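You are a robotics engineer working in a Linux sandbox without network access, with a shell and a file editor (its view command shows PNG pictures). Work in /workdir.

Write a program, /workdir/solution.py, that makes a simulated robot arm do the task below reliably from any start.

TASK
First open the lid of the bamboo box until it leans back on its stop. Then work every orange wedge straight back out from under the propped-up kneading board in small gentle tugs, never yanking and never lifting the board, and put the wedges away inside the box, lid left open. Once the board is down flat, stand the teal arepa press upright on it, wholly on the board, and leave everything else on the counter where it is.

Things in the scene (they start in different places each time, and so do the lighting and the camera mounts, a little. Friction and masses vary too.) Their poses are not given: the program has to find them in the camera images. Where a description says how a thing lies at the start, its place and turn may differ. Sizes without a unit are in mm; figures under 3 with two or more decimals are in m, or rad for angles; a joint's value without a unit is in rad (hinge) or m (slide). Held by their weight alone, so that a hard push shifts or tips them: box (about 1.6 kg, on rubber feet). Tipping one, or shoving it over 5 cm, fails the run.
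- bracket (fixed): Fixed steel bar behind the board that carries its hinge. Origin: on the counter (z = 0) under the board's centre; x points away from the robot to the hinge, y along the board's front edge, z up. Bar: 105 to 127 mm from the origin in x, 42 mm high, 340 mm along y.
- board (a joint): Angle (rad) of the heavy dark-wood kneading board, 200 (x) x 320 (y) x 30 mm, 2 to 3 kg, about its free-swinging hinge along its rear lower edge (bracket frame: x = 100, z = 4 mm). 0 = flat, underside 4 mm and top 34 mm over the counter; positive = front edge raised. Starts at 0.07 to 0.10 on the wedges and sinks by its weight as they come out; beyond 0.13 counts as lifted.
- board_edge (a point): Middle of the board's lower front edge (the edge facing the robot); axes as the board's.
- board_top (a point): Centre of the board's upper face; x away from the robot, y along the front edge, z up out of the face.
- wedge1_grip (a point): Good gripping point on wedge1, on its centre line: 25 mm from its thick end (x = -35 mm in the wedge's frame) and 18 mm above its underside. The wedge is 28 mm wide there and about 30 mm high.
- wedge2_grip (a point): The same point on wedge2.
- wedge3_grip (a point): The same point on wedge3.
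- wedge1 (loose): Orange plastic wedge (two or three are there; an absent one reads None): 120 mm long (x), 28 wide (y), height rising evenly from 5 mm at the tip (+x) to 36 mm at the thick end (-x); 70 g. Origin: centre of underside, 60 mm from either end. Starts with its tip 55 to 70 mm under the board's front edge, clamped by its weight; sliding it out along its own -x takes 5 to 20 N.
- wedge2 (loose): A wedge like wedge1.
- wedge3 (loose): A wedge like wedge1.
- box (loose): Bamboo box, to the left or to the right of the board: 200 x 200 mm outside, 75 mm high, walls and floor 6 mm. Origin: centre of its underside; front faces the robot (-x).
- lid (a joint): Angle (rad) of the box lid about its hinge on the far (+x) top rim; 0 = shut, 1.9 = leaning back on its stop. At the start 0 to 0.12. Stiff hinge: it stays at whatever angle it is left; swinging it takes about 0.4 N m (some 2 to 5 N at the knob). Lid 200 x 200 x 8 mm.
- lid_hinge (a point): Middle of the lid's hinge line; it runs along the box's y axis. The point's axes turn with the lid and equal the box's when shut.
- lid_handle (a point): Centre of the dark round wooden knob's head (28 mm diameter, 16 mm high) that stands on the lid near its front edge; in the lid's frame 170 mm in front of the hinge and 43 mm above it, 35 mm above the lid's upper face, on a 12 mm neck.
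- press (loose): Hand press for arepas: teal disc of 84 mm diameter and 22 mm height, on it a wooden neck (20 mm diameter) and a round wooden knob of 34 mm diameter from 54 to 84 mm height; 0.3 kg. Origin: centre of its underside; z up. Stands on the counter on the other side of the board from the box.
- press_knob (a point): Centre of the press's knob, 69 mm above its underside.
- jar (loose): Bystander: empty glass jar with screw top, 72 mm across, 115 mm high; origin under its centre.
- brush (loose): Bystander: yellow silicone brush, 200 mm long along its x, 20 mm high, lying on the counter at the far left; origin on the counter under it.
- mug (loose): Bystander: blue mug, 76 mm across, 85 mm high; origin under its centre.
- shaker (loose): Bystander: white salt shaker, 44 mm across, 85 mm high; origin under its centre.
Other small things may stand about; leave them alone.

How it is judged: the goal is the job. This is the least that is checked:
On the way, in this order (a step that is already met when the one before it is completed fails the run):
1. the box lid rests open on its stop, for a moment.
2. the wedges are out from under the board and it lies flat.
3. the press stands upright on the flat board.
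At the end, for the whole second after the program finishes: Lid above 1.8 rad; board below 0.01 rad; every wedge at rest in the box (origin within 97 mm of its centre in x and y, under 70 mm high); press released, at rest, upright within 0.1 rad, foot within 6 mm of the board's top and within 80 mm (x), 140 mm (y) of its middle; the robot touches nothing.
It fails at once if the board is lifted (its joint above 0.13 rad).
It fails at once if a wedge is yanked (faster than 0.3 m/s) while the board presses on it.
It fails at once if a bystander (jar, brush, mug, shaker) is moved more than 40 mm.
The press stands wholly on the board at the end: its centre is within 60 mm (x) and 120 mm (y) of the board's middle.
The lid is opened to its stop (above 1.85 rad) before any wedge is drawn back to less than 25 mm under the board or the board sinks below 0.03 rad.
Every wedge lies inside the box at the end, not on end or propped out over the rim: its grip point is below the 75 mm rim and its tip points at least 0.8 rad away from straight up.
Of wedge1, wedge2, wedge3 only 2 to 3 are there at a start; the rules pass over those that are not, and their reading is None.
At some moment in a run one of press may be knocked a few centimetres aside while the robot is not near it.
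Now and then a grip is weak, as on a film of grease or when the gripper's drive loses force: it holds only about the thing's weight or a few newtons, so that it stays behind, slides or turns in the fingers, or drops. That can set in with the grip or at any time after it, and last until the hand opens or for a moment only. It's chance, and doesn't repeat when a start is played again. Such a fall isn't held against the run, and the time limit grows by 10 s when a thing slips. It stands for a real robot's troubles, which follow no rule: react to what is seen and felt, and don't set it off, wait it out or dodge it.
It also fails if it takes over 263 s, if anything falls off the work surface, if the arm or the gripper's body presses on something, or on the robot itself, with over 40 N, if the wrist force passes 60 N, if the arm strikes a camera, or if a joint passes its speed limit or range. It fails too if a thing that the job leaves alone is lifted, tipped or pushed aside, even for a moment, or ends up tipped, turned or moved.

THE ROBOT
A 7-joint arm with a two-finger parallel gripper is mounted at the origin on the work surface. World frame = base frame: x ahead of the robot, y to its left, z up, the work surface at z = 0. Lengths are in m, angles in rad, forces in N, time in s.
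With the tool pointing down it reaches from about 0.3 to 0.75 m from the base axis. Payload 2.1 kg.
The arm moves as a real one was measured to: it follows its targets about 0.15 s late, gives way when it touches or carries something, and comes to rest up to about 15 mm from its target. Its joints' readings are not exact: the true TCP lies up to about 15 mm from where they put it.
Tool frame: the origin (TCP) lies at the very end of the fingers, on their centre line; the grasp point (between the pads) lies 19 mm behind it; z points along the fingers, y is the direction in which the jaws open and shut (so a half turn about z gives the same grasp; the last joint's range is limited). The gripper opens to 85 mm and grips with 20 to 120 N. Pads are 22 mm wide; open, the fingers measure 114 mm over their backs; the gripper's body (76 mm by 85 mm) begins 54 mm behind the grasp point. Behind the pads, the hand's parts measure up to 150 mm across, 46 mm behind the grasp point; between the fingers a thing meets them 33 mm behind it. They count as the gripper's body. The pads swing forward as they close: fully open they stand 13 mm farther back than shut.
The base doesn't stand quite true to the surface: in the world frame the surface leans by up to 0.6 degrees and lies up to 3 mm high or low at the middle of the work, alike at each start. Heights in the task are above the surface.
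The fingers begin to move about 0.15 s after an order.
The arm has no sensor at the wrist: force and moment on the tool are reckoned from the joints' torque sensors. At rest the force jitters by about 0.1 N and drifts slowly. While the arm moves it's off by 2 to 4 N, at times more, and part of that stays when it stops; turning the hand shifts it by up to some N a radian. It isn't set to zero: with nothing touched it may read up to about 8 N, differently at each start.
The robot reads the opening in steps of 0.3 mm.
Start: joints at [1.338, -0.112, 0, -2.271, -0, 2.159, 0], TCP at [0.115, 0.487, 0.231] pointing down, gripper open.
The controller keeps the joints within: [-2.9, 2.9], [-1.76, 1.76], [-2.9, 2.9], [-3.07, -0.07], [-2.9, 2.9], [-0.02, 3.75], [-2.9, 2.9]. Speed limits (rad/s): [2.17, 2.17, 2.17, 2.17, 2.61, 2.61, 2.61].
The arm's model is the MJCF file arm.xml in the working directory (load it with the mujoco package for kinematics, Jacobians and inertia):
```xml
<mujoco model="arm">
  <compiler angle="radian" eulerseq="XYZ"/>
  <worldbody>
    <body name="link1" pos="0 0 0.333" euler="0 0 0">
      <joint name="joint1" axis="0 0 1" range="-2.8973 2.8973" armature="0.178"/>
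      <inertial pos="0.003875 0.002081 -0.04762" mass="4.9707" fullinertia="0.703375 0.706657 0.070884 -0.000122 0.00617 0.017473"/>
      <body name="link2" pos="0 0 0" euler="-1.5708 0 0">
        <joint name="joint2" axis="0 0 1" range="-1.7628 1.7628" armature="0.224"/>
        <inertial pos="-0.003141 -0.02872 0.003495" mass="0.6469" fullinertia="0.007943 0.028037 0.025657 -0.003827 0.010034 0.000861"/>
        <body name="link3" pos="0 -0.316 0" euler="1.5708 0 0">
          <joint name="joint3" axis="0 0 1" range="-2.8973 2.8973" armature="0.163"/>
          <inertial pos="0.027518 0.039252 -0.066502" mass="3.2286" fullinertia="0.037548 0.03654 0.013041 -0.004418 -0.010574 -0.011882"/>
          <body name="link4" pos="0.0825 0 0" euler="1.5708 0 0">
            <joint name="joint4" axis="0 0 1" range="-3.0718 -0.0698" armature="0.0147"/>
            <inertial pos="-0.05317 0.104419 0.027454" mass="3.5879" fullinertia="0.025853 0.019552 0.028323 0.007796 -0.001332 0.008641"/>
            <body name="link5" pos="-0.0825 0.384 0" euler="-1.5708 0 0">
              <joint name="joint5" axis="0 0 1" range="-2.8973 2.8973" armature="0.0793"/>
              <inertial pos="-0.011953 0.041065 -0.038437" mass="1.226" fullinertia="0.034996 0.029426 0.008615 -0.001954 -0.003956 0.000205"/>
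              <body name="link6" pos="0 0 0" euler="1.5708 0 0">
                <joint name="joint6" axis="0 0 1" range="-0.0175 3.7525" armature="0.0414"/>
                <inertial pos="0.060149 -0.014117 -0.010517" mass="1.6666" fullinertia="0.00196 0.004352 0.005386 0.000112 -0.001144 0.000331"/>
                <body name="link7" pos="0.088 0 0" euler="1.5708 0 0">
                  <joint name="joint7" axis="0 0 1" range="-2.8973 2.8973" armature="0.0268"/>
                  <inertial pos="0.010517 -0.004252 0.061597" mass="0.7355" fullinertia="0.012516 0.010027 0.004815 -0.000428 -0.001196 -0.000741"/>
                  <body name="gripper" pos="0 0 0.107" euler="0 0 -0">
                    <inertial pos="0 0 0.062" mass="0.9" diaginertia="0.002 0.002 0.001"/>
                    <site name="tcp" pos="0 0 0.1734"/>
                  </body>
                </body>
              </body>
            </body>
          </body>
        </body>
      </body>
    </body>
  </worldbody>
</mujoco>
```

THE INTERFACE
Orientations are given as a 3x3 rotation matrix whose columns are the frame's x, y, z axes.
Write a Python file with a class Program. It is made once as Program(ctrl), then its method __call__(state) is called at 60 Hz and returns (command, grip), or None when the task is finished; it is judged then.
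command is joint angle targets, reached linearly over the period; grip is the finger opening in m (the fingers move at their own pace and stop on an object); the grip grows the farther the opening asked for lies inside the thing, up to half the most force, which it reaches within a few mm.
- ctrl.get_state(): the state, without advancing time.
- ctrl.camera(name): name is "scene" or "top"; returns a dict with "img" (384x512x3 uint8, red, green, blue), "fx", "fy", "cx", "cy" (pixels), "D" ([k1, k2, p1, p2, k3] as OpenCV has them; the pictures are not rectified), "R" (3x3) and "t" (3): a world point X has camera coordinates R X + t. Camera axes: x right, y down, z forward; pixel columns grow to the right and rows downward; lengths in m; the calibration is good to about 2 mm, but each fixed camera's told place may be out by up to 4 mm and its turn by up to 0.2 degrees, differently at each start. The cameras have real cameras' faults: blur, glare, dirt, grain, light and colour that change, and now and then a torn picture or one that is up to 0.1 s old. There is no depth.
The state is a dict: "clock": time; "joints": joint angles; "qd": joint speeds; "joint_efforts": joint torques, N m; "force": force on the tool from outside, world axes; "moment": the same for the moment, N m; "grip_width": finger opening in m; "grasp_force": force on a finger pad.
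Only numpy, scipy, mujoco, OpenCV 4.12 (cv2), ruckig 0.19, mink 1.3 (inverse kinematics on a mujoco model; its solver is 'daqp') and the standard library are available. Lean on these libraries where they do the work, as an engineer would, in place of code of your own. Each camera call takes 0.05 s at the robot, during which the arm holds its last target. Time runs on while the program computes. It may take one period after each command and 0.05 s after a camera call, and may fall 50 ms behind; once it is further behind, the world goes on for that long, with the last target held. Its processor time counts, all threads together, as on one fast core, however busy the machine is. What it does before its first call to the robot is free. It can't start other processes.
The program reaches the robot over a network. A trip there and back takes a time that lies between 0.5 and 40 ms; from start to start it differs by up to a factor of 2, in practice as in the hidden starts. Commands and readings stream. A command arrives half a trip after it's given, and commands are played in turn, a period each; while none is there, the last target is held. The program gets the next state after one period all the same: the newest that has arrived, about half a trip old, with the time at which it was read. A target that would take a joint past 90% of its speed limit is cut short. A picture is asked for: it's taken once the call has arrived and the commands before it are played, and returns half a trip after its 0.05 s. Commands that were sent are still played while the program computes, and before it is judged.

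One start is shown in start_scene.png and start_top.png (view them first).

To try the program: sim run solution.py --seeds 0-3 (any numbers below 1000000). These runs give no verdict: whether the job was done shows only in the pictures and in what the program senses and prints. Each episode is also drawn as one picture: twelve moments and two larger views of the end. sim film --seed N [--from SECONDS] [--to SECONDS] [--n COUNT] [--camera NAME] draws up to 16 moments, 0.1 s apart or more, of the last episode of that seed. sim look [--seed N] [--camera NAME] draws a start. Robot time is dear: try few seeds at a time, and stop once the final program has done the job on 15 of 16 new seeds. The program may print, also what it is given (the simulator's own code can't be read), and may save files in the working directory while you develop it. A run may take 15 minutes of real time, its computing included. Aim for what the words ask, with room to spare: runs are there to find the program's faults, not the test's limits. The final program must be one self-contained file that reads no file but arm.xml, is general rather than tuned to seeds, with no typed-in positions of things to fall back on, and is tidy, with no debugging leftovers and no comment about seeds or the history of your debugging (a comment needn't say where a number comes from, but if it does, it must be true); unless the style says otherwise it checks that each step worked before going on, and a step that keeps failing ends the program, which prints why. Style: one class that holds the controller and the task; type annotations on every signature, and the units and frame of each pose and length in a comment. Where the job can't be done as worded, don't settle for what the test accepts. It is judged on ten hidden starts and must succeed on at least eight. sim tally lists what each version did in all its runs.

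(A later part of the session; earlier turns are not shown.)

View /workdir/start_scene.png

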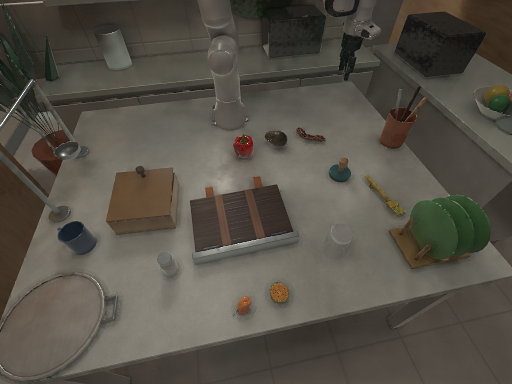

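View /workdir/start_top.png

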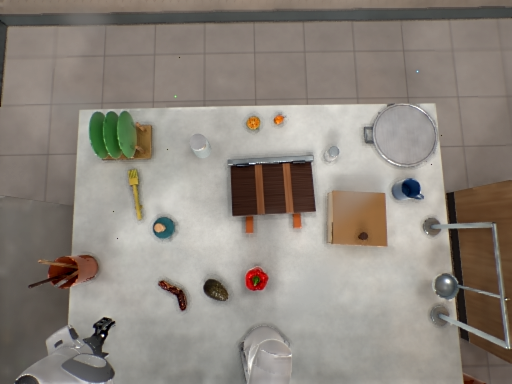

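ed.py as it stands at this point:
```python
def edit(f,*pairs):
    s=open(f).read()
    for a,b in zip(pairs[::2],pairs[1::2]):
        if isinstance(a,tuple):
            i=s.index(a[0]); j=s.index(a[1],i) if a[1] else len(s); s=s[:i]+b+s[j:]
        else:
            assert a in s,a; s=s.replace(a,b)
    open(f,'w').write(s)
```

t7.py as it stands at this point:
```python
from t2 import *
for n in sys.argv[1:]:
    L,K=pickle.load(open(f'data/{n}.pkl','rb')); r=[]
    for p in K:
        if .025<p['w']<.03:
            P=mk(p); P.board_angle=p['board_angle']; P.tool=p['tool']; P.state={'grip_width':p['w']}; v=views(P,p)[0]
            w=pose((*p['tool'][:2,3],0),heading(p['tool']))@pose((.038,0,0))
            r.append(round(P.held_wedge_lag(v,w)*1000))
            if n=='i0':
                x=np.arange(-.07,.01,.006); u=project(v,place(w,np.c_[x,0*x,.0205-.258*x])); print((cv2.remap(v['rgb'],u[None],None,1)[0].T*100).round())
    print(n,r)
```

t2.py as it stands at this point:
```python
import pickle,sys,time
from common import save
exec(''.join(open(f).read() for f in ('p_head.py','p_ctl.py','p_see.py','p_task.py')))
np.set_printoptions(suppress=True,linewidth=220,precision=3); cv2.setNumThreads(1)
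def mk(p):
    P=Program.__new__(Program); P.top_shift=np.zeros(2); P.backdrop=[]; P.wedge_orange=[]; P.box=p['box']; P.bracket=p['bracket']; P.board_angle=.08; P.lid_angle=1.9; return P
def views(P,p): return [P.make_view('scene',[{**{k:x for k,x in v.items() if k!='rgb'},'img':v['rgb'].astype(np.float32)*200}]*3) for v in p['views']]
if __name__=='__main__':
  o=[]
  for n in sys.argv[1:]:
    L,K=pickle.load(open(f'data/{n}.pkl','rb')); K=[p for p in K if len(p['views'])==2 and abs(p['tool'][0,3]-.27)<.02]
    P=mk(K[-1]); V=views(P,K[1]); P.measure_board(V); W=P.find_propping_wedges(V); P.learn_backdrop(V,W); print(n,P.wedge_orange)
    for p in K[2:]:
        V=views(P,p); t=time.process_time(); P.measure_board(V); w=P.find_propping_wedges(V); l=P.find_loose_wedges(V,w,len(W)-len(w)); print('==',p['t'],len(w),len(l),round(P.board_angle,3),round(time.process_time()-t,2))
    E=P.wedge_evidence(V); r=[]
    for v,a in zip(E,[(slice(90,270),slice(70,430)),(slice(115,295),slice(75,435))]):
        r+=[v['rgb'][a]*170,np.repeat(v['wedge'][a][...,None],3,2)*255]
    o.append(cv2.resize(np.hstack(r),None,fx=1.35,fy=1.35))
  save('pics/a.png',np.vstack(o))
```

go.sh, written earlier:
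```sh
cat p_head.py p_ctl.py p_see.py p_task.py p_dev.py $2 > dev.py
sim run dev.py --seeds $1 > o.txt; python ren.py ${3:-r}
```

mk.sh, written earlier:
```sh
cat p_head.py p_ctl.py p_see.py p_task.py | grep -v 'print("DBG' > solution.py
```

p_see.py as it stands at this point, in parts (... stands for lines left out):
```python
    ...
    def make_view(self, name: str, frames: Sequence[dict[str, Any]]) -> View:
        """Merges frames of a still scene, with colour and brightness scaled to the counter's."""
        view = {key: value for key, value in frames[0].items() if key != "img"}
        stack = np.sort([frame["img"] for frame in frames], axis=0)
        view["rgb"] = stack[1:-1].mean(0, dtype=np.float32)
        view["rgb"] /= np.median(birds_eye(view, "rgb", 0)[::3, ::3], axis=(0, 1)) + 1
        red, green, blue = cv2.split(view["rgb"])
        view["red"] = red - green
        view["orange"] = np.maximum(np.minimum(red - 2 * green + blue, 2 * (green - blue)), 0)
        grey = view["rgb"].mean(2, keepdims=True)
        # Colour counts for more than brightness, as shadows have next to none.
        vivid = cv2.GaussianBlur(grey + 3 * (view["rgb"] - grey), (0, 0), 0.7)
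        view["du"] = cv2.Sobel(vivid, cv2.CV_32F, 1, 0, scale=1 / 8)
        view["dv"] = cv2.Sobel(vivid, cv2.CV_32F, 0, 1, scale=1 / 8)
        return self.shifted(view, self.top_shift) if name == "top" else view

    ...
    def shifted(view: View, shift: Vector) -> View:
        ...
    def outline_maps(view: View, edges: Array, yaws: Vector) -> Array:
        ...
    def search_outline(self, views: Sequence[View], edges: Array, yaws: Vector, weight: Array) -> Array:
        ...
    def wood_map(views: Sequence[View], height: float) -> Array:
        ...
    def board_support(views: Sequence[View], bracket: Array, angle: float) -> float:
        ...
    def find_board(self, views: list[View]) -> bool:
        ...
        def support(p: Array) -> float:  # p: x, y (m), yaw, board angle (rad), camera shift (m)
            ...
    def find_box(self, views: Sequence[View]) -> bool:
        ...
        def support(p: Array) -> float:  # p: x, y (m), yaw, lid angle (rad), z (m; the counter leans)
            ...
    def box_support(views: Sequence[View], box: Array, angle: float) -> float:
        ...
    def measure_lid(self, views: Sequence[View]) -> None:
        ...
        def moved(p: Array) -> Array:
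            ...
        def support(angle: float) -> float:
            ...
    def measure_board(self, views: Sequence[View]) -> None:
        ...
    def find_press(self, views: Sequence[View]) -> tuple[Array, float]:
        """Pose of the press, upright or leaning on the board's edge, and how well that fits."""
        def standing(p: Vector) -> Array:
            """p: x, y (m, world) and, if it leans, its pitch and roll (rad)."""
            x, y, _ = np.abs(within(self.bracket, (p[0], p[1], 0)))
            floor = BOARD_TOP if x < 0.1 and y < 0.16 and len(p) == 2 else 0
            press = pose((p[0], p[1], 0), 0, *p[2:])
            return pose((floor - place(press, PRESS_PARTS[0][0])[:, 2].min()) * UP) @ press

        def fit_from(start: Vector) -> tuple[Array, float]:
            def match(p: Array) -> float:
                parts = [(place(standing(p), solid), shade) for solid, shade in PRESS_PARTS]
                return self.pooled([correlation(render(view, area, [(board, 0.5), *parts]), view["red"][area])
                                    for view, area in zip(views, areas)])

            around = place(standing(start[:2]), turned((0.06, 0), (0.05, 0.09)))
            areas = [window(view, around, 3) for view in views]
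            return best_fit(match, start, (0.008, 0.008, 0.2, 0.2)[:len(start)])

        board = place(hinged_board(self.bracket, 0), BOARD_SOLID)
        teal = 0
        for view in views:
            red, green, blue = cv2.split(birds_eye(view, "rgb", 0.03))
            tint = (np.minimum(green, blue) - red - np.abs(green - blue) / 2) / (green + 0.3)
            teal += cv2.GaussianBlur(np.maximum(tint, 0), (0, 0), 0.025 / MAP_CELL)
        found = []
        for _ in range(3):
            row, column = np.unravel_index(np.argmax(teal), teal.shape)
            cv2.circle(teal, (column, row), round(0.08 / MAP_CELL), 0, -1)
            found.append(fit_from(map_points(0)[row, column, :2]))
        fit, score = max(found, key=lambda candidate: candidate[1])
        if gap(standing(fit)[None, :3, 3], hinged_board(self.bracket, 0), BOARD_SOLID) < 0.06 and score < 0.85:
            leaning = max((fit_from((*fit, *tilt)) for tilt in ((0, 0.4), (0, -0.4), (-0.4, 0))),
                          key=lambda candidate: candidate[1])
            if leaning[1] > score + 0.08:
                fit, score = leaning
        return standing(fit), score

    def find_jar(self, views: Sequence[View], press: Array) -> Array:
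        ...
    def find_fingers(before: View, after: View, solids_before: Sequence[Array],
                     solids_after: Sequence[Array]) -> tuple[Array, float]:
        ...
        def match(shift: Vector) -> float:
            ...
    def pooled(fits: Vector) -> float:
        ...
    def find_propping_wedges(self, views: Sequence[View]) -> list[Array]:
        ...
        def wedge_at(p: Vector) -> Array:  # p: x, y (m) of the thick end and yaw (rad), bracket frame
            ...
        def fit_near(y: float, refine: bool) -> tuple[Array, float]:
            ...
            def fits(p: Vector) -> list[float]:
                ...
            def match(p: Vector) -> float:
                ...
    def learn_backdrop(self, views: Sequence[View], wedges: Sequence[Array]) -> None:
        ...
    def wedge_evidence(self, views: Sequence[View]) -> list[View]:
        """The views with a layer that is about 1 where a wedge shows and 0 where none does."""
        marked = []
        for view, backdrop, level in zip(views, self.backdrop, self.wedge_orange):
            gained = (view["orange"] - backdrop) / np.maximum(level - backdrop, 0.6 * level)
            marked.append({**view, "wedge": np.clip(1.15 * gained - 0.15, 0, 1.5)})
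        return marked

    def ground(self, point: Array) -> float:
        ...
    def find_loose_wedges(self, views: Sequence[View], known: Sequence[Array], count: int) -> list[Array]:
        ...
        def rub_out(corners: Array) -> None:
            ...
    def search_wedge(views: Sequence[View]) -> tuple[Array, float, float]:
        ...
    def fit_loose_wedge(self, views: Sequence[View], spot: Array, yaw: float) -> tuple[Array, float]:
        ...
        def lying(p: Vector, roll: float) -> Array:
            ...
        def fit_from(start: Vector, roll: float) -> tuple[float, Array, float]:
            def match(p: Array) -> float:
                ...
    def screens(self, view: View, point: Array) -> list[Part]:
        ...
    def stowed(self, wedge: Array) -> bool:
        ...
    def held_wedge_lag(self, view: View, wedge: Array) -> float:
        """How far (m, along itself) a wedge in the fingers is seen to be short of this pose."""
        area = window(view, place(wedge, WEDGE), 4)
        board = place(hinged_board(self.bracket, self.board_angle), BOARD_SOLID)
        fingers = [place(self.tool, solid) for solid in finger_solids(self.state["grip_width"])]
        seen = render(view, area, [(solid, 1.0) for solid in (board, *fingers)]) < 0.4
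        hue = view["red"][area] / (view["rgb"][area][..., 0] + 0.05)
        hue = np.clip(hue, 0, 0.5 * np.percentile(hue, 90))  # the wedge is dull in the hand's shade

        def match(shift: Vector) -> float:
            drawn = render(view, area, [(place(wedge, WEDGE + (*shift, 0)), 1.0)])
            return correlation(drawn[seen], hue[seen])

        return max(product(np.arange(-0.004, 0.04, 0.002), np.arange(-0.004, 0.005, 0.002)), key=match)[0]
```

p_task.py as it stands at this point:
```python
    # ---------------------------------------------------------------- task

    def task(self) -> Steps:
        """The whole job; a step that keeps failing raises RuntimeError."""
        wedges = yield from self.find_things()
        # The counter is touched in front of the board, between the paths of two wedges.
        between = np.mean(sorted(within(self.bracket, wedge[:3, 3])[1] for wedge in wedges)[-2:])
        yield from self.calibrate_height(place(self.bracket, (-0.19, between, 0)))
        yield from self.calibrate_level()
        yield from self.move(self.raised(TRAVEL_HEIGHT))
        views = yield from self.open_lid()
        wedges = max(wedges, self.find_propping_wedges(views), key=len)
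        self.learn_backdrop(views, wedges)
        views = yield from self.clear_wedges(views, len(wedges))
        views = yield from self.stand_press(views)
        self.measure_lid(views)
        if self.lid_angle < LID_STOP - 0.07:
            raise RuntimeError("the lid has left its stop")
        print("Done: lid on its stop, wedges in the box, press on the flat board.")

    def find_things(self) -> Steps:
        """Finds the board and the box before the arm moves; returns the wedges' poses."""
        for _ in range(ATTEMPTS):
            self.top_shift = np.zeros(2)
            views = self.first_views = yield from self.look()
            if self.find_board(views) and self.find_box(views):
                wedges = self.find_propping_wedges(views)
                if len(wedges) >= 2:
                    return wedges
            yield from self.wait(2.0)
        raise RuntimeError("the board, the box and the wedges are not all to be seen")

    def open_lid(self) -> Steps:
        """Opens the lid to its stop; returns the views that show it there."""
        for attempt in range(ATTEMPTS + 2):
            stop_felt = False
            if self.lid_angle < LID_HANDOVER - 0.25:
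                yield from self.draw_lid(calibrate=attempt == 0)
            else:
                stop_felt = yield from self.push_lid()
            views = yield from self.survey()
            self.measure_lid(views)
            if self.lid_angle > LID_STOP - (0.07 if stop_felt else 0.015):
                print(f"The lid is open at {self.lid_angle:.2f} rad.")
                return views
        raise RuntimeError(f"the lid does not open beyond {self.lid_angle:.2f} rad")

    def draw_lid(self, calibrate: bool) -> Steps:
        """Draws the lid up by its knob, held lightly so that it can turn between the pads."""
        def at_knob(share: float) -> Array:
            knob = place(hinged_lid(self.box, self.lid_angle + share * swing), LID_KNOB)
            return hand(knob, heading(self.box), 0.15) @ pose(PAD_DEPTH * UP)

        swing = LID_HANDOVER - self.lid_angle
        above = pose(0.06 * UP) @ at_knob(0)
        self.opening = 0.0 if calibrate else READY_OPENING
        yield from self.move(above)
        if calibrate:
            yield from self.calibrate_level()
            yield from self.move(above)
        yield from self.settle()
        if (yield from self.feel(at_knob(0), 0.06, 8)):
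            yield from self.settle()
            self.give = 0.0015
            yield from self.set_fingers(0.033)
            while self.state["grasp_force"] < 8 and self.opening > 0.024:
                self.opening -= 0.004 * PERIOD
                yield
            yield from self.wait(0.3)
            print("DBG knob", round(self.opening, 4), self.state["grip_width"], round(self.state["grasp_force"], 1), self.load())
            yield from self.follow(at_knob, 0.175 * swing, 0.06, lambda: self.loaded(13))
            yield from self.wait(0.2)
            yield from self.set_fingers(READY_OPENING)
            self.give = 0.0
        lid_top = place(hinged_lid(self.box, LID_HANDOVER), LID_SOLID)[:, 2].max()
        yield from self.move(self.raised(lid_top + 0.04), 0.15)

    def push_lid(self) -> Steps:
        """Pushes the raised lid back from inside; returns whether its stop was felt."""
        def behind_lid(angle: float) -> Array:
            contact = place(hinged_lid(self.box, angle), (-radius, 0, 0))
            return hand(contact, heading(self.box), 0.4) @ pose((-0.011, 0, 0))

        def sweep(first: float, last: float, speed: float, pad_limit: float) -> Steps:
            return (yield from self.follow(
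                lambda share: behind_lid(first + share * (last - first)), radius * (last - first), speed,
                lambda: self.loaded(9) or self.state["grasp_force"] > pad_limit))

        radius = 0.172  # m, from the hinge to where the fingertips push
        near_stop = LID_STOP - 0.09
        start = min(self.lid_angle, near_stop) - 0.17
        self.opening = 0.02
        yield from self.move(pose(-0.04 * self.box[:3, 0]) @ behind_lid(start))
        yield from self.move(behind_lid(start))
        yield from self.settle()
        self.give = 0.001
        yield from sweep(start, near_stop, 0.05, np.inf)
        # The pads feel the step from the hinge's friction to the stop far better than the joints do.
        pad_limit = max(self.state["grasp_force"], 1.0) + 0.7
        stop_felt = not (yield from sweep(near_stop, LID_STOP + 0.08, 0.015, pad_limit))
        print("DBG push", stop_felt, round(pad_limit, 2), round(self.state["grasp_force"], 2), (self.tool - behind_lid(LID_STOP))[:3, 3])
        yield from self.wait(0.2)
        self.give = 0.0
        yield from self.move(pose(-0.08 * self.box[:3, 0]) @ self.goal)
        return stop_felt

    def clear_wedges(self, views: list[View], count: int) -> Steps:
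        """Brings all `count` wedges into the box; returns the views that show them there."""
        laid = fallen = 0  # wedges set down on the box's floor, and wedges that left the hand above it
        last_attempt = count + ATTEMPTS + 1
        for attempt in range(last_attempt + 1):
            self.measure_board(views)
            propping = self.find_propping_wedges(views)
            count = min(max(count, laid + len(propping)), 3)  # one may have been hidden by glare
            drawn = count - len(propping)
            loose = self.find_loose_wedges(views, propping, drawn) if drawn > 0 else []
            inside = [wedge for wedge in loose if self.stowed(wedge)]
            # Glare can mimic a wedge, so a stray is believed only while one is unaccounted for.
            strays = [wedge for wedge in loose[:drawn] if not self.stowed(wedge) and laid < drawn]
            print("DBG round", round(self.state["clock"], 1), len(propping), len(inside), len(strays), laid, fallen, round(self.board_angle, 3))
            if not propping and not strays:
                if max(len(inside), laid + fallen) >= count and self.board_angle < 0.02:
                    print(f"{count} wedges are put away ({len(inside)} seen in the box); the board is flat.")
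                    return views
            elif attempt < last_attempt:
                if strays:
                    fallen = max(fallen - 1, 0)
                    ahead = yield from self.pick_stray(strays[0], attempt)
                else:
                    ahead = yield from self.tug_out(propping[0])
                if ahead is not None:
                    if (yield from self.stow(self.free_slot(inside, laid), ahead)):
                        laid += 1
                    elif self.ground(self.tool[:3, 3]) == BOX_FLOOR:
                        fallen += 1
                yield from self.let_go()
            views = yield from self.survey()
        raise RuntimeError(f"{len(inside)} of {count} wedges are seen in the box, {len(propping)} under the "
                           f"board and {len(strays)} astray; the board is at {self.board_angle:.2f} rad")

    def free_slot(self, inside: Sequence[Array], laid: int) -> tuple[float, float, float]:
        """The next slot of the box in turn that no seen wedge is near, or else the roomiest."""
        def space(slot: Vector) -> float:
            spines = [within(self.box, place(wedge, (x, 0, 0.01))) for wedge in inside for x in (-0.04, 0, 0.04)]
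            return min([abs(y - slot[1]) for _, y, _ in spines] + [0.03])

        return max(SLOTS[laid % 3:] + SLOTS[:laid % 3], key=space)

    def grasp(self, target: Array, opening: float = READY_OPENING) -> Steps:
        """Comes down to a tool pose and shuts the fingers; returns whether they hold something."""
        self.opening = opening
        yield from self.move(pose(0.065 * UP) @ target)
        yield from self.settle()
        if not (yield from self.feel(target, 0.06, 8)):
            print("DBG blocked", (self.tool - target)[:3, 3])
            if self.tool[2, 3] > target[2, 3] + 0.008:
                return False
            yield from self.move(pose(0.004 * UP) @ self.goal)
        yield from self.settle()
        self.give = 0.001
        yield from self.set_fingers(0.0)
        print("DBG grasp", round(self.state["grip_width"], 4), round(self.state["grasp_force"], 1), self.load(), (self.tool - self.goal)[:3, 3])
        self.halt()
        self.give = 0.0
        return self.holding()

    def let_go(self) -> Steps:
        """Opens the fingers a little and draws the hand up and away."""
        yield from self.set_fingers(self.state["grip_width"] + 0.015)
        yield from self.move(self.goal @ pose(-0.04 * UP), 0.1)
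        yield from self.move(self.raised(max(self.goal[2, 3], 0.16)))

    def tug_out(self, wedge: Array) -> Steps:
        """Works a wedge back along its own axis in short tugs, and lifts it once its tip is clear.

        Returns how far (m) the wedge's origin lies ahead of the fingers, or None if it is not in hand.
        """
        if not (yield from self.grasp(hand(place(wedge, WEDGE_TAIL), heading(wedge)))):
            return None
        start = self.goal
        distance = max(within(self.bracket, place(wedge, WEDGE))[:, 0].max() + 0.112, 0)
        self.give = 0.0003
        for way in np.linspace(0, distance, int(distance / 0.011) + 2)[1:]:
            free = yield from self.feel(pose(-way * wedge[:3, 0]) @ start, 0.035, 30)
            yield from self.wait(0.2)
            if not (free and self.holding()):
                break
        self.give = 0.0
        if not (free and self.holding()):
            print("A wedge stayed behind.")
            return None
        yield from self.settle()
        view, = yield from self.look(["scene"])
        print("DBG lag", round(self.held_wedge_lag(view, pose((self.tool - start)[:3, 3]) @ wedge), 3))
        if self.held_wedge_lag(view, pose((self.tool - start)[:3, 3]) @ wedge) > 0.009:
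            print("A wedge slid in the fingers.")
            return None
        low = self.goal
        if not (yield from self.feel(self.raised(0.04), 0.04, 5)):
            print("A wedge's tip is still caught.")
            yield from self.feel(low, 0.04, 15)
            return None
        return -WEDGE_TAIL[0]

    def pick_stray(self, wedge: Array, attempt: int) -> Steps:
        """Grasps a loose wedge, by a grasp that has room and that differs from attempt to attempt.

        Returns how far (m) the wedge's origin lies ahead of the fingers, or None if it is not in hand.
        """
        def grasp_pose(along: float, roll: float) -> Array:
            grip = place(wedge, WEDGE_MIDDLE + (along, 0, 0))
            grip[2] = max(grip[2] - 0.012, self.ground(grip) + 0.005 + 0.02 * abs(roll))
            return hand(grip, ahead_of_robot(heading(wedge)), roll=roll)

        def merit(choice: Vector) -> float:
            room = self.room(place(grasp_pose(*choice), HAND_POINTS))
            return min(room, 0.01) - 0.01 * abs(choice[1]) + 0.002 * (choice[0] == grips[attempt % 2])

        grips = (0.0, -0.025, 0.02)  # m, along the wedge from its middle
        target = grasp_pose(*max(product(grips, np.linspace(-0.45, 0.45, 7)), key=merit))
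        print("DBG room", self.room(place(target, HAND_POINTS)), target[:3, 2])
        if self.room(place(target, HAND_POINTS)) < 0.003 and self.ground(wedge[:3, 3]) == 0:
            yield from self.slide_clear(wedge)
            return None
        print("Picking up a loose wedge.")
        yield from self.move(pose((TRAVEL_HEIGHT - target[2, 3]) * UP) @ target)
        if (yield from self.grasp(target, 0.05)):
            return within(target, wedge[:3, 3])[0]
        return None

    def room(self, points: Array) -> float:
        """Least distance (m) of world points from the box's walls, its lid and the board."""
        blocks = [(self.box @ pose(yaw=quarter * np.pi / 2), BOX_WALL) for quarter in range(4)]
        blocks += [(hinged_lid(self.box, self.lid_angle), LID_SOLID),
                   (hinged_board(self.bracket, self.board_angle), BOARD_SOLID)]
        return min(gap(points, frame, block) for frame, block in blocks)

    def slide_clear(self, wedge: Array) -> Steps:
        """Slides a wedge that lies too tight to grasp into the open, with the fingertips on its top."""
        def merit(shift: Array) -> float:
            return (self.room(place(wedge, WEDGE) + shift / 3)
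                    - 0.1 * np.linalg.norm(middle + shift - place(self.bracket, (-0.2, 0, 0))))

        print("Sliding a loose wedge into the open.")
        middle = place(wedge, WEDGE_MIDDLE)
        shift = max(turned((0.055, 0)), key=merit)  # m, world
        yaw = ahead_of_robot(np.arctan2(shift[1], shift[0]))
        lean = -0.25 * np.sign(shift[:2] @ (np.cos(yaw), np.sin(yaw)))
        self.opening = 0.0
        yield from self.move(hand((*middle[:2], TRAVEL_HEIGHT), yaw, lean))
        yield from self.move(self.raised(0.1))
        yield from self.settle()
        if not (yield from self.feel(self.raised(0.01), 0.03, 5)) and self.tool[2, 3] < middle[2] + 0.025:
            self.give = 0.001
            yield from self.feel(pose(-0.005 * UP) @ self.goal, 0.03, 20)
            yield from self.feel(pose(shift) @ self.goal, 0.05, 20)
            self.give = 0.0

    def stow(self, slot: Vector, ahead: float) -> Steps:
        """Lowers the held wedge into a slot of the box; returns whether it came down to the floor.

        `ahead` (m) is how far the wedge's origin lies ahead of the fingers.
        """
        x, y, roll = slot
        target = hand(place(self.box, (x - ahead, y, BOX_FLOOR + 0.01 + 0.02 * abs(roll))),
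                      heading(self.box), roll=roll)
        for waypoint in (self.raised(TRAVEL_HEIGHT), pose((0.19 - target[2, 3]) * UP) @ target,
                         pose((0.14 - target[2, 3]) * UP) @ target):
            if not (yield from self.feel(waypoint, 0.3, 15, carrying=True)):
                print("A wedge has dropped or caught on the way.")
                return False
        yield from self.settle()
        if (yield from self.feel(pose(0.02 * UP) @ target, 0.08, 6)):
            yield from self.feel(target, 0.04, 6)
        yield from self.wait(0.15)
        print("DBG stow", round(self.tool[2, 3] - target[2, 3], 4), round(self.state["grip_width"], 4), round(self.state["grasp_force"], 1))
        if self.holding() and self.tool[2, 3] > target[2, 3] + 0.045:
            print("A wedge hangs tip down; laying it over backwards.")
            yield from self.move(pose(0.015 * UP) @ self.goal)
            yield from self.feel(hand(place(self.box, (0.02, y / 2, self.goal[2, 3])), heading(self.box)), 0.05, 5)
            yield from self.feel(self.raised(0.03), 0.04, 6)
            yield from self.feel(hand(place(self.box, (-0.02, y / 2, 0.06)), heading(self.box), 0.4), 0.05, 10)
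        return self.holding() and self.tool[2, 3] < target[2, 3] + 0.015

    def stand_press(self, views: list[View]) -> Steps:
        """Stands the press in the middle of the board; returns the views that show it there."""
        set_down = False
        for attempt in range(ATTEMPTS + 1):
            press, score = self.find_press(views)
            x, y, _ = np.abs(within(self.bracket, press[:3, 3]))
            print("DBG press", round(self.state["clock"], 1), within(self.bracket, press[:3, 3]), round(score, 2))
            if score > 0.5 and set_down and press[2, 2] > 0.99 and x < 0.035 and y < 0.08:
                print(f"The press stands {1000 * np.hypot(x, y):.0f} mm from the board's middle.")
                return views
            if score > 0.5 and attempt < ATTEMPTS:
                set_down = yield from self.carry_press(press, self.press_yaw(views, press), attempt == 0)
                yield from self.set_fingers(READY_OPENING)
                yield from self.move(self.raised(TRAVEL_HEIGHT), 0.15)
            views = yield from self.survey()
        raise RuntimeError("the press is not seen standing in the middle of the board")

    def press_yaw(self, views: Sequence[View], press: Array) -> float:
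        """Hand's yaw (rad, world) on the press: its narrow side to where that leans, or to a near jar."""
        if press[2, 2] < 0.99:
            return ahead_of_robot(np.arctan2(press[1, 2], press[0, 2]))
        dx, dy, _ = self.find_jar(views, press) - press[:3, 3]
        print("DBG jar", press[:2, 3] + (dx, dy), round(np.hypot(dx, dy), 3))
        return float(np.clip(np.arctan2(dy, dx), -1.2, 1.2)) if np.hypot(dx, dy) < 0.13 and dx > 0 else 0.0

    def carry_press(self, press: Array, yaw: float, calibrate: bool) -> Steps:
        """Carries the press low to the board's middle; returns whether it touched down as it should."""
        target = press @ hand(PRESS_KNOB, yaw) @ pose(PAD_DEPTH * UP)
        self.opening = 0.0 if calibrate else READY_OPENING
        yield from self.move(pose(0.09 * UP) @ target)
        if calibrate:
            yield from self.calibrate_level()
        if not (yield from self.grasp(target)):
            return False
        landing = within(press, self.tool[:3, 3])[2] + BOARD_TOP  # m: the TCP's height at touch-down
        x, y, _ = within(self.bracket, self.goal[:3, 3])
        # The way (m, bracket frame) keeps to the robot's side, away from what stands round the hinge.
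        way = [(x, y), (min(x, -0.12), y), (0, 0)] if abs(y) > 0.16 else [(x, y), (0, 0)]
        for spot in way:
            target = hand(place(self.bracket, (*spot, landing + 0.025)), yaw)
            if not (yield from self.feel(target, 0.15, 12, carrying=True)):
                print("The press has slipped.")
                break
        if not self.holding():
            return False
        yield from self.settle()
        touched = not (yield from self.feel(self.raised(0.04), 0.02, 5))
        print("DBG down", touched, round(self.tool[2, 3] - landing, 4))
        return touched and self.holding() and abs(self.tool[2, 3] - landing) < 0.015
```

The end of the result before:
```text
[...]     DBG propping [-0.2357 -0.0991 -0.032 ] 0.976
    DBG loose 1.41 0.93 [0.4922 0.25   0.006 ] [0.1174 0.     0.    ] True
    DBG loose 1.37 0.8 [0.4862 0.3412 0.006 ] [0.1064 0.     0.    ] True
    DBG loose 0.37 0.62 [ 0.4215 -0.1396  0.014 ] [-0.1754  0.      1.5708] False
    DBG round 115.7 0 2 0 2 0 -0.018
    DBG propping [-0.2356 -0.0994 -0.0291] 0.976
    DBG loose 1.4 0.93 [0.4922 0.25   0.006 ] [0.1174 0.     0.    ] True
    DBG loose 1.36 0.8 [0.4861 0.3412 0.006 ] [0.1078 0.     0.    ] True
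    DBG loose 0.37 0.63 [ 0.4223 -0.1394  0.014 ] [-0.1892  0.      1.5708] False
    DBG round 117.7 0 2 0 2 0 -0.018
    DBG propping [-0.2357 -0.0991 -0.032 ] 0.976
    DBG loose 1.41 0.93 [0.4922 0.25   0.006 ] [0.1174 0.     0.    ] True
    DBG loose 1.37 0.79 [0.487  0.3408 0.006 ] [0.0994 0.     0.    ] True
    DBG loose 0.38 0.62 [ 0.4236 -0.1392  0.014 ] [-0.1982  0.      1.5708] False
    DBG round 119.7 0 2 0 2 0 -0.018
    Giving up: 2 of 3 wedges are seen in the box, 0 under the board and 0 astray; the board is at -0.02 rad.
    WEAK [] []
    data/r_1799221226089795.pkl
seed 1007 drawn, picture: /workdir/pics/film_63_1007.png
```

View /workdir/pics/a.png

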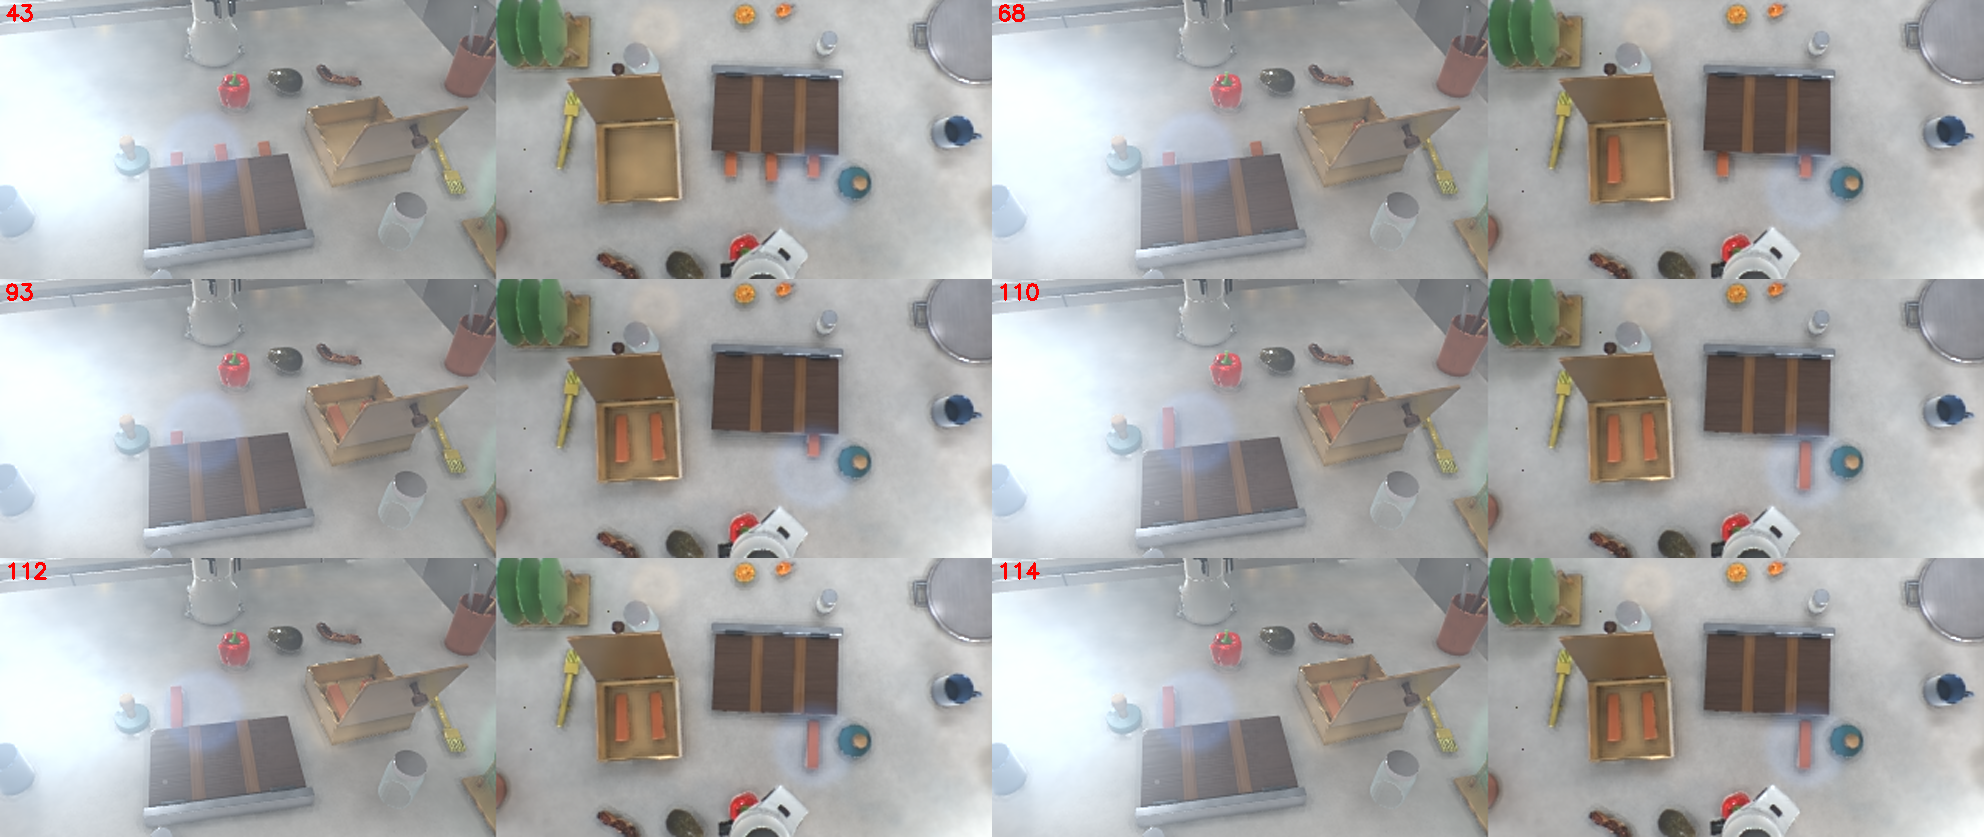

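```bash
cd /workdir; python - <<'E'
from ed import edit
edit('p_see.py',"2 * (green - blue)), 0)",'view["red"]), 0)',
'''            marked.append({**view''','''            gained *= cv2.dilate(backdrop, np.ones((3, 3))) < max(1.5 * level, 0.25)  # things red by nature
            marked.append({**view''',
'''        hue = np.clip(hue, 0, 0.5 * np.percentile(hue, 90))  # the wedge is dull in the hand's shade
''','''        plain, vivid = np.percentile(hue, (40, 92))
        hue = np.clip(hue - plain, 0, 0.4 * (vivid - plain))  # the wedge is dull in the hand's shade
''',
"        if gap(standing(fit)[None, :3, 3], hinged_board(self.bracket, 0), BOARD_SOLID) < 0.06 and score < 0.85:",
"        by_board = gap(standing(fit)[None, :3, 3], hinged_board(self.bracket, 0), BOARD_SOLID) < 0.06\n        if by_board and score < 0.85:")
edit('p_task.py',
('            elif attempt < last_attempt:','            views = yield from self.survey()\n        raise RuntimeError(f"{len(inside)}'),'''            elif attempt < last_attempt and not (yield from self.make_way(views, (strays + propping)[0])):
                if strays:
                    fallen = max(fallen - 1, 0)
                    ahead = yield from self.pick_stray(strays[0], attempt)
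                else:
                    ahead = yield from self.tug_out(propping[0])
                if ahead is not None:
                    if (yield from self.stow(self.free_slot(inside, laid), ahead)):
                        laid += 1
                    elif self.ground(self.tool[:3, 3]) == BOX_FLOOR:
                        fallen += 1
                yield from self.let_go()
''',
'    def free_slot','''    def make_way(self, views: Sequence[View], wedge: Array) -> Steps:
        """Sets the press aside if it stands in the hand's way to a wedge; returns whether it did."""
        press, score = self.find_press(views)
        along, across, _ = within(pose(wedge[:3, 3], ahead_of_robot(heading(wedge))), press[:3, 3])
        print("DBG way", round(along, 3), round(across, 3), round(score, 2))
        if score < 0.7 or abs(across) > 0.1 or not -0.19 < along < 0.03:
            return False
        print("The press crowds a wedge; setting it aside.")
        x, y, _ = within(self.bracket, press[:3, 3])
        yield from self.carry_press(views, press, [(x, y + np.copysign(0.06, y))], calibrate=True)
        return True

    def free_slot''',
('            x, y, _ = np.abs(within(self.bracket, press','            views = yield from self.survey()\n        raise RuntimeError("the press is'),'''            x, y, _ = within(self.bracket, press[:3, 3])
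            print("DBG press", round(self.state["clock"], 1), within(self.bracket, press[:3, 3]), round(score, 2))
            if score > 0.5 and set_down and press[2, 2] > 0.99 and abs(x) < 0.035 and abs(y) < 0.08:
                print(f"The press stands {1000 * np.hypot(x, y):.0f} mm from the board's middle.")
                return views
            if score > 0.5 and attempt < ATTEMPTS:
                # The way keeps to the robot's side, away from what stands round the hinge.
                way = [(min(x, -0.12), y), (0, 0)] if abs(y) > 0.16 else [(0, 0)]
                set_down = yield from self.carry_press(views, press, way, calibrate=attempt == 0)
''',
('    def carry_press',None),'''    def carry_press(self, views: Sequence[View], press: Array, way: Sequence[Vector],
                    calibrate: bool) -> Steps:
        """Carries the press low by `way` (x and y in m, bracket frame) and sets it down at its end.

        Returns whether it touched down at the height it should.
        """
        yaw = self.press_yaw(views, press)
        target = press @ hand(PRESS_KNOB, yaw) @ pose(PAD_DEPTH * UP)
        self.opening = 0.0 if calibrate else READY_OPENING
        yield from self.move(pose(0.09 * UP) @ target)
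        if calibrate:
            yield from self.calibrate_level()
        set_down = False
        if (yield from self.grasp(target)):
            floor = self.ground(place(self.bracket, (*way[-1], 0)))
            landing = within(press, self.tool[:3, 3])[2] + floor  # m: the TCP's height at touch-down
            for spot in (within(self.bracket, self.goal[:3, 3])[:2], *way):
                target = hand(place(self.bracket, (*spot, landing + 0.025)), yaw)
                if not (yield from self.feel(target, 0.15, 12, carrying=True)):
                    print("The press has slipped.")
                    break
            if self.holding():
                yield from self.settle()
                touched = not (yield from self.feel(self.raised(0.035), 0.02, 5))
                set_down = touched and self.holding() and abs(self.tool[2, 3] - landing) < 0.015
        yield from self.set_fingers(READY_OPENING)
        yield from self.move(self.raised(TRAVEL_HEIGHT), 0.15)
        return set_down
''')
E
python t7.py i0 i6 r1007 r21 r11 r14 r19 r9 r22; python t2.py r1007 r11 r9 r22 i7 r21 | grep -v propping | awk '/^==/{print; next}/loose/{printf "(%s %s %s) ",$3,$4,$NF; next}{print}'; sh go.sh 1007 | grep -v -e 'DBG knob' -e propping
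```

```text
[[ 35.  77.  74.  70.  84.  80.  80.  84.  85.  92.  97. 104. 108. 107.]
 [ 35.  73.  74.  72.  69.  56.  53.  60.  58.  60.  65.  67.  70.  71.]
 [ 39.  78.  79.  74.  61.  46.  42.  49.  50.  49.  49.  51.  54.  52.]]
[[ 35.  46.  48.  51.  55.  58.  66.  77.  85.  92.  98.  98. 100. 100.]
 [ 35.  40.  40.  37.  40.  41.  44.  53.  58.  61.  63.  65.  65.  63.]
 [ 37.  47.  40.  38.  36.  34.  34.  42.  48.  44.  49.  50.  48.  47.]]
[[ 44.  67.  54.  54.  56.  65.  70.  72.  87.  94.  97. 102. 109. 107.]
 [ 37.  58.  40.  38.  36.  48.  52.  47.  57.  63.  66.  66.  68.  68.]
 [ 44.  55.  41.  38.  37.  43.  44.  43.  48.  47.  48.  52.  54.  52.]]
i0 [14, -4, -4]
i6 [-4, -4, -4]
r1007 [-2, 0, 22]
r21 [-4, 38]
r11 [-4, -4, -4]
r14 [-2, 4, -4]
r19 [-2, -4, -4]
r9 [-4, -4, -4]
r22 [-4, -4, -2]
r1007 [0.17462608218193054, 0.23929651081562042]
(0.97 0.78 True) == 68.3 2 1 0.069 0.47
(0.99 0.91 True) (0.98 0.79 True) (0.21 0.44 False) == 92.5917 1 2 0.069 0.87
(1.3 0.94 False) (1.0 0.91 True) (0.99 0.79 True) == 109.8417 0 3 -0.018 0.97
(1.27 0.94 False) (0.99 0.91 True) (0.97 0.78 True) == 111.7417 0 3 -0.018 0.96
(1.27 0.94 False) (0.98 0.91 True) (0.96 0.78 True) == 113.625 0 3 -0.018 0.97
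(1.3 0.94 False) (1.0 0.91 True) (0.99 0.78 True) == 115.6583 0 3 -0.018 0.98
(1.28 0.94 False) (0.99 0.91 True) (0.97 0.78 True) == 117.6833 0 3 -0.018 1.0
(1.29 0.94 False) (1.0 0.91 True) (0.99 0.78 True) == 119.725 0 3 -0.018 0.98
(1.28 0.94 False) (0.98 0.91 True) (0.97 0.79 True) == 121.8 0 3 -0.018 0.97
r11 [0.24942323565483093, 0.11608265340328217]
(0.2 0.67 True) == 69.3833 2 1 0.075 0.51
(1.42 0.86 True) (1.3 0.85 True) == 95.45 1 2 0.072 0.76
(1.32 0.86 True) (1.25 0.86 True) (1.12 0.86 True) (0.3 0.46 False) == 121.2083 0 3 -0.015 1.14
(1.31 0.86 True) (1.35 0.88 True) (1.3 0.82 True) == 143.6667 0 3 -0.015 1.01
r9 [0.24649353325366974, 0.11369743943214417]
(0.65 0.77 True) (0.37 0.4 False) == 70.0583 2 1 0.072 0.62
(0.63 0.77 True) (0.59 0.77 True) (0.43 0.26 False) == 96.3333 1 2 0.072 0.89
(0.8 0.49 True) (0.58 0.56 True) (0.44 0.42 False) (0.41 0.27 False) == 123.3083 0 1 -0.012 1.1
(0.73 0.5 True) (0.59 0.56 True) (0.45 0.76 True) (0.38 0.36 False) == 144.425 0 2 -0.012 1.15
r22 [0.07266219705343246, 0.16750918328762054]
(0.94 0.77 True) (0.32 0.49 False) == 69.1083 2 1 0.075 0.62
(0.95 0.77 True) (0.79 0.89 True) (0.21 0.44 False) == 94.0333 1 2 0.072 0.88
(0.78 0.7 True) (0.7 0.77 True) (0.73 0.88 True) (0.27 0.48 False) == 120.45 0 3 -0.012 1.18
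(0.91 0.75 True) (0.89 0.82 True) (0.81 0.89 True) (0.19 0.43 False) == 143.05 0 3 -0.012 1.16
i7 [0.1818864792585373, 0.19331546127796173]
(0.84 0.83 True) == 64.2583 2 1 0.081 0.53
(1.0 0.95 False) (0.85 0.83 True) == 84.675 1 2 0.081 0.8
(1.07 0.75 True) (0.85 0.83 True) == 103.7 1 2 0.081 0.72
(0.98 0.7 True) (0.7 0.75 True) (0.26 0.41 True) == 129.0833 0 2 -0.003 0.99
(0.98 0.68 True) (0.7 0.75 True) (0.23 0.39 True) == 147.3083 0 2 -0.003 1.04
(0.98 0.68 True) (0.71 0.75 True) (0.22 0.38 True) == 164.55 0 2 -0.003 1.01
r21 [0.1204286739230156, 0.14720329642295837]
(1.43 0.86 True) == 68.7 1 1 0.078 0.51
(1.43 0.86 True) (1.09 0.96 False) == 85.9583 0 2 -0.0 0.77
(1.47 0.93 True) (1.43 0.86 True) == 104.9333 0 2 -0.0 0.77
(1.46 0.93 True) (1.43 0.86 True) (0.17 0.26 False) == 127.275 0 2 -0.0 0.87
seed 1007: ran (151.58 s, 5.88 s of it while the program computed)
  peaks (forces smoothed over 0.04 s; joint_speed as a share of its limit): {'wrist_N': 12.29, 'joint_speed': 0.55}
  printed:
    DBG cal [0.4091 0.0103 0.0505] [-0.     -0.     -0.0032] [-0.003  -0.0009] 0.6614600419998169
    DBG cal [0.4162 0.2863 0.1634] [-0.003  -0.0009 -0.0032] [ 0.004  -0.0063] 0.7244349122047424
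    DBG lid 1.236 [-0.0009 -0.0012 -0.0013  1.2438]
    DBG push True 1.7 2.53 [ 0.0014 -0.0005 -0.0001]
    DBG lid 1.9000000000000008 [-0.0034 -0.     -0.0094  1.9153]
    The lid is open at 1.90 rad.
    DBG round 43.4 3 0 0 0 0 0.069
    DBG way -0.066 -0.213 0.89
    DBG grasp 0.0269 60.6 [-0.9807  0.8901 -1.0353] [0.0007 0.0006 0.0012]
    DBG lag -0.002
    DBG stow -0.0024 0.0269 61.6
    DBG loose 0.98 0.78 [0.4879 0.341  0.006 ] [0.0944 0.     0.    ] True
    DBG round 68.3 2 1 0 1 0 0.069
    DBG way -0.053 -0.32 0.89
    DBG grasp 0.0272 58.7 [-0.2169  1.5908 -0.8698] [0.0012 0.0008 0.0015]
    DBG lag 0.002
    DBG stow -0.0021 0.0272 58.6
    DBG loose 0.97 0.91 [0.4937 0.251  0.006 ] [0.109 0.    0.   ] True
    DBG loose 0.95 0.78 [0.4887 0.341  0.006 ] [0.0944 0.     0.    ] True
    DBG loose 0.15 0.43 [0.2268 0.0034 0.014 ] [1.6834 0.     1.5708] False
    DBG round 92.7 1 2 0 2 0 0.069
    DBG way -0.076 -0.107 0.89
    DBG grasp 0.0272 59.1 [ 1.5382 -0.3679 -2.1845] [-0.0002 -0.0011 -0.0001]
    DBG lag 0.022
    A wedge slid in the fingers.
    DBG loose 1.28 0.93 [ 0.4162 -0.1503  0.    ] [-0.0772  0.      0.    ] False
    DBG loose 0.97 0.91 [0.4937 0.2509 0.006 ] [0.1122 0.     0.    ] True
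    DBG loose 0.96 0.78 [0.4876 0.3409 0.006 ] [0.0972 0.     0.    ] True
    DBG round 110.1 0 2 1 2 0 -0.018
    DBG way 0.015 -0.105 0.88
    DBG room 0.07479112939124244 [-0. -0. -1.]
    Picking up a loose wedge.
    DBG grasp 0.0269 59.4 [-0.1371 -0.5656 -0.5542] [-0.0003  0.0003  0.0007]
    DBG stow 0.0005 0.0269 59.9
    DBG loose 0.96 0.75 [0.4962 0.344  0.006 ] [0.0961 0.     0.    ] True
    DBG loose 0.95 0.81 [0.4663 0.2905 0.006 ] [0.0343 0.     0.    ] True
    DBG loose 0.93 0.89 [0.4918 0.2496 0.006 ] [0.1514 0.     0.    ] True
    DBG round 130.1 0 3 0 3 0 -0.018
    3 wedges are put away (3 seen in the box); the board is flat.
    DBG press 130.1 [-0.1651 -0.2078  0.    ] 0.9
    DBG jar [ 0.204 -0.028] 0.316
    DBG cal [ 0.4225 -0.2561  0.1405] [-0.0027 -0.0013 -0.0032] [0.0042 0.0073] 0.7233577966690063
    DBG grasp 0.0327 60.0 [-0.0118 -0.5755 -0.0485] [0.0002 0.0002 0.0011]
    DBG press 149.8 [0.0018 0.0002 0.034 ] 0.91
    The press stands 2 mm from the board's middle.
    DBG lid 1.896000000000001 [-0.0034  0.0002 -0.0113  1.9129]
    Done: lid on its stop, wedges in the box, press on the flat board.
    WEAK [] []
    data/r_1799221483975741.pkl
seed 1007 drawn, picture: /workdir/pics/film_64_1007.png
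1 run
```

```bash
cd /workdir; sh mk.sh; sed 's/abs(across) > 0.1 /abs(across) > 0.115 /' solution.py > wide.py; sim run wide.py --seeds 1007; sim run solution.py --seeds 2000-2007 | grep -v drawn
```

```text
seed 1007: ran (182.24 s, 7.4 s of it while the program computed)
  peaks (forces smoothed over 0.04 s; joint_speed as a share of its limit): {'wrist_N': 12.29, 'joint_speed': 0.55}
  printed:
    The lid is open at 1.90 rad.
    The press crowds a wedge; setting it aside.
    A wedge slid in the fingers.
    Picking up a loose wedge.
    A wedge has dropped or caught on the way.
    Picking up a loose wedge.
    3 wedges are put away (3 seen in the box); the board is flat.
    The press stands 1 mm from the board's middle.
    Done: lid on its stop, wedges in the box, press on the flat board.
seed 1007 drawn, picture: /workdir/pics/film_65_1007.png
1 run
seed 2000: ran (118.22 s, 3.19 s of it while the program computed)
  peaks (forces smoothed over 0.04 s; joint_speed as a share of its limit): {'wrist_N': 11.3, 'joint_speed': 0.55}
  printed:
    The lid is open at 1.90 rad.
    2 wedges are put away (2 seen in the box); the board is flat.
    The press stands 1 mm from the board's middle.
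    Done: lid on its stop, wedges in the box, press on the flat board.
seed 2001: ran (117.77 s, 3.24 s of it while the program computed)
  peaks (forces smoothed over 0.04 s; joint_speed as a share of its limit): {'wrist_N': 9.78, 'joint_speed': 0.55}
  printed:
    The lid is open at 1.90 rad.
    2 wedges are put away (2 seen in the box); the board is flat.
    The press stands 2 mm from the board's middle.
    Done: lid on its stop, wedges in the box, press on the flat board.
seed 2002: ran (117.11 s, 3.2 s of it while the program computed)
  peaks (forces smoothed over 0.04 s; joint_speed as a share of its limit): {'wrist_N': 12.65, 'joint_speed': 0.53}
  printed:
    The lid is open at 1.90 rad.
    2 wedges are put away (2 seen in the box); the board is flat.
    The press stands 6 mm from the board's middle.
    Done: lid on its stop, wedges in the box, press on the flat board.
seed 2003: ran (134.89 s, 3.77 s of it while the program computed)
  peaks (forces smoothed over 0.04 s; joint_speed as a share of its limit): {'wrist_N': 11.54, 'joint_speed': 0.54}
  printed:
    The lid is open at 1.91 rad.
    A wedge stayed behind.
    2 wedges are put away (2 seen in the box); the board is flat.
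    The press stands 6 mm from the board's middle.
    Done: lid on its stop, wedges in the box, press on the flat board.
seed 2004: ran (169.51 s, 5.37 s of it while the program computed)
  peaks (forces smoothed over 0.04 s; joint_speed as a share of its limit): {'wrist_N': 9.84, 'joint_speed': 0.55}
  printed:
    The lid is open at 1.91 rad.
    A wedge stayed behind.
    3 wedges are put away (3 seen in the box); the board is flat.
    The press has slipped.
    The press stands 2 mm from the board's middle.
    Done: lid on its stop, wedges in the box, press on the flat board.
seed 2005: ran (120.67 s, 3.19 s of it while the program computed)
  peaks (forces smoothed over 0.04 s; joint_speed as a share of its limit): {'wrist_N': 11.5, 'joint_speed': 0.54}
  printed:
    The lid is open at 1.91 rad.
    2 wedges are put away (2 seen in the box); the board is flat.
    The press stands 3 mm from the board's middle.
    Done: lid on its stop, wedges in the box, press on the flat board.
seed 2006: ran (115.79 s, 3.17 s of it while the program computed)
  peaks (forces smoothed over 0.04 s; joint_speed as a share of its limit): {'wrist_N': 11.49, 'joint_speed': 0.55}
  printed:
    The lid is open at 1.89 rad.
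    2 wedges are put away (2 seen in the box); the board is flat.
    The press stands 7 mm from the board's middle.
    Done: lid on its stop, wedges in the box, press on the flat board.
seed 2007: ran (141.44 s, 4.49 s of it while the program computed)
  peaks (forces smoothed over 0.04 s; joint_speed as a share of its limit): {'wrist_N': 11.47, 'joint_speed': 0.54}
  printed:
    The lid is open at 1.89 rad.
    3 wedges are put away (3 seen in the box); the board is flat.
    The press stands 3 mm from the board's middle.
    Done: lid on its stop, wedges in the box, press on the flat board.
8 run
```

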